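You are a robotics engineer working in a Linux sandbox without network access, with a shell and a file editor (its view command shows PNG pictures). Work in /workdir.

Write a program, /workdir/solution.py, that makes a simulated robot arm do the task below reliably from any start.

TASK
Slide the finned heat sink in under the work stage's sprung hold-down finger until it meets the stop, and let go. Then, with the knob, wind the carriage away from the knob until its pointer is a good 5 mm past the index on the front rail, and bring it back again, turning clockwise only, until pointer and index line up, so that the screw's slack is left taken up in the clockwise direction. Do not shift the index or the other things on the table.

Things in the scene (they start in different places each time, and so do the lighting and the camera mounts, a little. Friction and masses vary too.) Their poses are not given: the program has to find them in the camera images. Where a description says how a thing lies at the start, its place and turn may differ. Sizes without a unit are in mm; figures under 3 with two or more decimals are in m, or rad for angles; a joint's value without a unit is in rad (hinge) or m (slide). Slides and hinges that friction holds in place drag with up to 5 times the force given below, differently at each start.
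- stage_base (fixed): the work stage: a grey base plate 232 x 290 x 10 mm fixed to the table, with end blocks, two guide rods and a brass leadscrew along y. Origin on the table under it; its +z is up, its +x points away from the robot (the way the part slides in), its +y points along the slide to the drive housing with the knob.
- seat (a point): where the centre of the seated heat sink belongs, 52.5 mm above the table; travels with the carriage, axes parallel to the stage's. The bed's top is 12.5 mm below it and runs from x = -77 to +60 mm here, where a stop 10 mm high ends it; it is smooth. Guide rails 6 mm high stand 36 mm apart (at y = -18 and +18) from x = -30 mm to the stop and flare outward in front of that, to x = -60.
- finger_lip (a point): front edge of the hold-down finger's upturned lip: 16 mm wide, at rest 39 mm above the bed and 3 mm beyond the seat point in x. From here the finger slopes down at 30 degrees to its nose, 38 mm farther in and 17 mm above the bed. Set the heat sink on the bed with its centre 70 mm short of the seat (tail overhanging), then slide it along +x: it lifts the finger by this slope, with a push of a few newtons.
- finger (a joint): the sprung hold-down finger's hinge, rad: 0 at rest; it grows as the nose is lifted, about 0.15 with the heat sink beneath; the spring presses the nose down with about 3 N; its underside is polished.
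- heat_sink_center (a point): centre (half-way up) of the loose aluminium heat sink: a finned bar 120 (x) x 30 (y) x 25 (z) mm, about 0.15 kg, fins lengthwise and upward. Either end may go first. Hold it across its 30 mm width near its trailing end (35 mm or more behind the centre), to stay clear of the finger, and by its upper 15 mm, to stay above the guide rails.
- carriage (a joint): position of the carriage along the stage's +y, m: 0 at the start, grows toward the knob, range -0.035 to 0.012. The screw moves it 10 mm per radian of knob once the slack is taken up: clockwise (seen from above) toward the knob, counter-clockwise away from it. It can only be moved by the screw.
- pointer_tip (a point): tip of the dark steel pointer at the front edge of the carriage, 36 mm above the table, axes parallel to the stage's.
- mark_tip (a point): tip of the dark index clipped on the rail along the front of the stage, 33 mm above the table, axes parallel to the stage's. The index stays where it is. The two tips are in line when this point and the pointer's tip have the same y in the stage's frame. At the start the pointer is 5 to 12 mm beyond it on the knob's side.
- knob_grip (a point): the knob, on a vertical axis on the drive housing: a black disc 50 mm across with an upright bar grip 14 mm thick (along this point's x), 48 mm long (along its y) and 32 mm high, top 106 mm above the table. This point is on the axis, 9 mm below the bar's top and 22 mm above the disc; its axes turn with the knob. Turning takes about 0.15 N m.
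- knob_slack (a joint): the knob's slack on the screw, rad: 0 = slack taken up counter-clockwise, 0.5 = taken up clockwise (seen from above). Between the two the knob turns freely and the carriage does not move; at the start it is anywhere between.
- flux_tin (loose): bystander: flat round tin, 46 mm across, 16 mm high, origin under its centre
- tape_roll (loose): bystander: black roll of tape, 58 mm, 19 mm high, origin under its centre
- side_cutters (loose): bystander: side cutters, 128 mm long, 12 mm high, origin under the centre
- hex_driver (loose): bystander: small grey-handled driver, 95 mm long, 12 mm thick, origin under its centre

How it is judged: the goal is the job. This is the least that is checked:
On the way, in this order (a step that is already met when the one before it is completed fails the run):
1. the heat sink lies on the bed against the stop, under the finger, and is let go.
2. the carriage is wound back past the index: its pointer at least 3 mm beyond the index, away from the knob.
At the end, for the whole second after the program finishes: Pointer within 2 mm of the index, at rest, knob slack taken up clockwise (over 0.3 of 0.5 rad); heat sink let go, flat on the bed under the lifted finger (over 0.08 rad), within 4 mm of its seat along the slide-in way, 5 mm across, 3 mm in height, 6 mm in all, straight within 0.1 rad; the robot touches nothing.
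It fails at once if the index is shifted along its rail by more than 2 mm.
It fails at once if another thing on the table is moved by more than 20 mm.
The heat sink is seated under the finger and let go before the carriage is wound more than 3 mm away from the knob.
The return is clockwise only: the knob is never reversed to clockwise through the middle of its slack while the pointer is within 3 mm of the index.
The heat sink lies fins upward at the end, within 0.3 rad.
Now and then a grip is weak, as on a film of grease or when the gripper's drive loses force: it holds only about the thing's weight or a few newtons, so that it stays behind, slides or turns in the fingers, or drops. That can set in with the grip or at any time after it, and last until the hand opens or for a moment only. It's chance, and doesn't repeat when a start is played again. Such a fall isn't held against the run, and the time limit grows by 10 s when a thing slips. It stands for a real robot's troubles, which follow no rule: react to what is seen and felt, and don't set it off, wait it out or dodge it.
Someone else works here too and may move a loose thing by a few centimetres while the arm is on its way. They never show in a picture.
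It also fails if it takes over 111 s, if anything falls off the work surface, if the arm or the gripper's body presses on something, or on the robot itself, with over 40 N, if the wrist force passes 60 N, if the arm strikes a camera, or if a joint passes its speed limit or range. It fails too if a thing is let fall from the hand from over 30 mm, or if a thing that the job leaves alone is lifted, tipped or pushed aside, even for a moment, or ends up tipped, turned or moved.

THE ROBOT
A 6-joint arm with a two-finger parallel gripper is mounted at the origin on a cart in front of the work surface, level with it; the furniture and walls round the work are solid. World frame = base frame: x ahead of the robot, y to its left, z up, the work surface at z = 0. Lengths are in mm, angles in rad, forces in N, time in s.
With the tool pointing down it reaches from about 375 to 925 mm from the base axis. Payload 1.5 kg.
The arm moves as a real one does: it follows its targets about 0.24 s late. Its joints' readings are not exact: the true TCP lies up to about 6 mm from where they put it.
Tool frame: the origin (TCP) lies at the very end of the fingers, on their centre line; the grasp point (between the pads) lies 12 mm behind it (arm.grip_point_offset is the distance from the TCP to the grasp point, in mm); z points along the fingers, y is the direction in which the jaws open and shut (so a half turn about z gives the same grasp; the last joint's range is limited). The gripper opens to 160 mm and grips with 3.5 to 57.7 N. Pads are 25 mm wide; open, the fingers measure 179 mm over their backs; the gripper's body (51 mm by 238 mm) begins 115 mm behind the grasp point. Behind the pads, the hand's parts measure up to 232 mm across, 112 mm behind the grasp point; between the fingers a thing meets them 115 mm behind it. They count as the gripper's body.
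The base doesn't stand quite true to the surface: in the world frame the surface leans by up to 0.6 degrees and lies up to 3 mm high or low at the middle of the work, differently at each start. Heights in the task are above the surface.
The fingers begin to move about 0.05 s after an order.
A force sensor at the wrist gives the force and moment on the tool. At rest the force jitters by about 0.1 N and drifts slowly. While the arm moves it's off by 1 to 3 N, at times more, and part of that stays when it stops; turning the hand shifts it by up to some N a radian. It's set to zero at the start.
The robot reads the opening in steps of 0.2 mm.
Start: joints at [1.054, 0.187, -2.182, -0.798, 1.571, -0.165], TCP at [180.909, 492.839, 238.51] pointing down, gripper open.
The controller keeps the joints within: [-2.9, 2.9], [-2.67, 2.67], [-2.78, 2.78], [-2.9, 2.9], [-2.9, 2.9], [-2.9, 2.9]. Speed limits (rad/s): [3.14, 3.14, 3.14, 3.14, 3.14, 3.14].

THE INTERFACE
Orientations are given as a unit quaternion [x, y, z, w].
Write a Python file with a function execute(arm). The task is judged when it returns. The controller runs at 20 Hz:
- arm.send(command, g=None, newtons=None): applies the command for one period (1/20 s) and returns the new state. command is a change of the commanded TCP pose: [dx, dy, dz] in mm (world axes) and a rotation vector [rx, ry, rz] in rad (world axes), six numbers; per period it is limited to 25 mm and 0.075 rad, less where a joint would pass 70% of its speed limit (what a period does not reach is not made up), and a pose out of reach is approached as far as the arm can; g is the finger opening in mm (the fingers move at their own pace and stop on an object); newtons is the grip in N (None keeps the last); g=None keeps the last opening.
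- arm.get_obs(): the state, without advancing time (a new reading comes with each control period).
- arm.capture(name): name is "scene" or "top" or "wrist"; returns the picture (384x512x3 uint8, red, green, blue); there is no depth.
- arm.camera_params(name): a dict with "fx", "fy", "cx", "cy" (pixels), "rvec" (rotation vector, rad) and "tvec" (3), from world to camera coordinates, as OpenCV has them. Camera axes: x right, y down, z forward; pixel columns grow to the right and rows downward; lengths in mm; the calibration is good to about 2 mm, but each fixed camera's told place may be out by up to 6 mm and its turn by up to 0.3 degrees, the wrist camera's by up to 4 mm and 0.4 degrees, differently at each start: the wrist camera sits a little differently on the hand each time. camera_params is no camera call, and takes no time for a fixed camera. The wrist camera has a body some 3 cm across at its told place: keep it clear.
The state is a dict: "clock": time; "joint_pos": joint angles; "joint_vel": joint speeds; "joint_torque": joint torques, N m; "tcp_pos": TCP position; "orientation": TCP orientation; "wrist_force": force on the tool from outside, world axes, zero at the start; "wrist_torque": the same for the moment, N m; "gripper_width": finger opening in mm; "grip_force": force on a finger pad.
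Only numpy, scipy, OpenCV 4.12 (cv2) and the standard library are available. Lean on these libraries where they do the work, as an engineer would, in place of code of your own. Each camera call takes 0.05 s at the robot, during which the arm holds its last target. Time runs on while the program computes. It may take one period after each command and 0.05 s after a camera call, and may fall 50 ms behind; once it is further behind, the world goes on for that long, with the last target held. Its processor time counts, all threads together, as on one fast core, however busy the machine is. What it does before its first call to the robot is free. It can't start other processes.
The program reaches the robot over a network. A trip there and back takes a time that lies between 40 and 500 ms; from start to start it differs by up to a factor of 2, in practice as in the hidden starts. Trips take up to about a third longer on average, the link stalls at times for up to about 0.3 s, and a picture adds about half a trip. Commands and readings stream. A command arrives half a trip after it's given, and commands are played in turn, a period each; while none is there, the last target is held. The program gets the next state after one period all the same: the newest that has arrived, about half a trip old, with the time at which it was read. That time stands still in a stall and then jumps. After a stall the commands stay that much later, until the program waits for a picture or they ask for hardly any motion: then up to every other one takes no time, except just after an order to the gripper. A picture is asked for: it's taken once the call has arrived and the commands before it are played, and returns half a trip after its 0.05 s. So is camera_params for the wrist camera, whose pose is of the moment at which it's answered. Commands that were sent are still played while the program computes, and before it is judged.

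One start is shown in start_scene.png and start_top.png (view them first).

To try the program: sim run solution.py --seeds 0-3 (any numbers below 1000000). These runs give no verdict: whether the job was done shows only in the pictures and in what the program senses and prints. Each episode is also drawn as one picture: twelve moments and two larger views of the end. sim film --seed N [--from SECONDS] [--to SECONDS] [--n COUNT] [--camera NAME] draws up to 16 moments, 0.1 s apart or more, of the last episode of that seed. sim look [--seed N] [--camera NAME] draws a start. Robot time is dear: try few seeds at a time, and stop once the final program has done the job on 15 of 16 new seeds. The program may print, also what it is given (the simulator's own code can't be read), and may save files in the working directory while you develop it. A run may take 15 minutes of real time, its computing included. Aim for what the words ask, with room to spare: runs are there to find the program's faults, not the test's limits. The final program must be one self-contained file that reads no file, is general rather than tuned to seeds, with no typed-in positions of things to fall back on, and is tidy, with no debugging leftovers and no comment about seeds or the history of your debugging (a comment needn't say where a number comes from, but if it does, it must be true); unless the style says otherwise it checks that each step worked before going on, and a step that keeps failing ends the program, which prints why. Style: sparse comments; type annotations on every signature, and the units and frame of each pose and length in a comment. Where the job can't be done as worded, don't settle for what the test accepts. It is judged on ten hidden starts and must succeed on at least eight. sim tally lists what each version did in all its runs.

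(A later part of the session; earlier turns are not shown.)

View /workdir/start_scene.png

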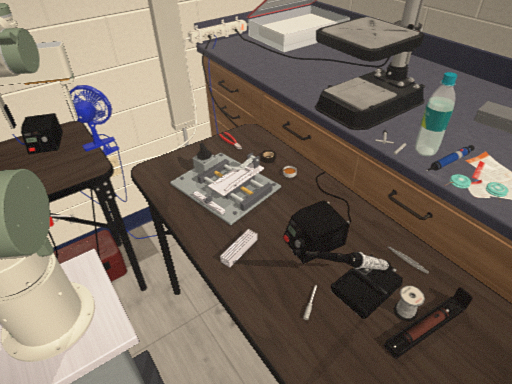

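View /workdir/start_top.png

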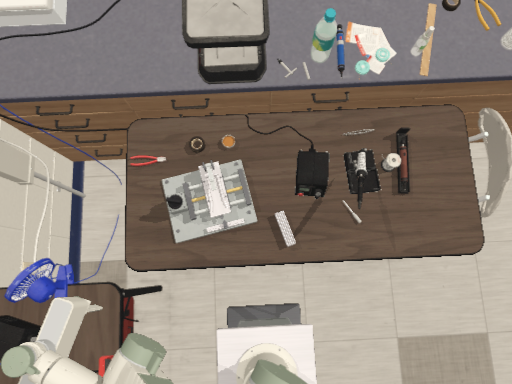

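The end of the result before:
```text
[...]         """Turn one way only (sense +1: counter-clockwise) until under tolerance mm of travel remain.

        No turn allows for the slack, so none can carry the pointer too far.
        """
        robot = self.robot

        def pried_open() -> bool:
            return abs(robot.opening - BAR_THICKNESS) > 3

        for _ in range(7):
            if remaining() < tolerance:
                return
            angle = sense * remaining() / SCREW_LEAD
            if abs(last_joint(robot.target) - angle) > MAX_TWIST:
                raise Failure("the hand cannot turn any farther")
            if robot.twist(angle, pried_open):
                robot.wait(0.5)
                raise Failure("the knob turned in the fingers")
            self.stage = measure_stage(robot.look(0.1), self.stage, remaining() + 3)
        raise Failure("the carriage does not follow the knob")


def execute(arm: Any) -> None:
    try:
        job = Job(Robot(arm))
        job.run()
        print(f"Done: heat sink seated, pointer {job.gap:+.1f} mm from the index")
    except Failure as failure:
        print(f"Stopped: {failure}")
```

View /workdir/pics/film_38_200.png

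View /workdir/pics/film_38_201.png

View /workdir/pics/film_38_202.png

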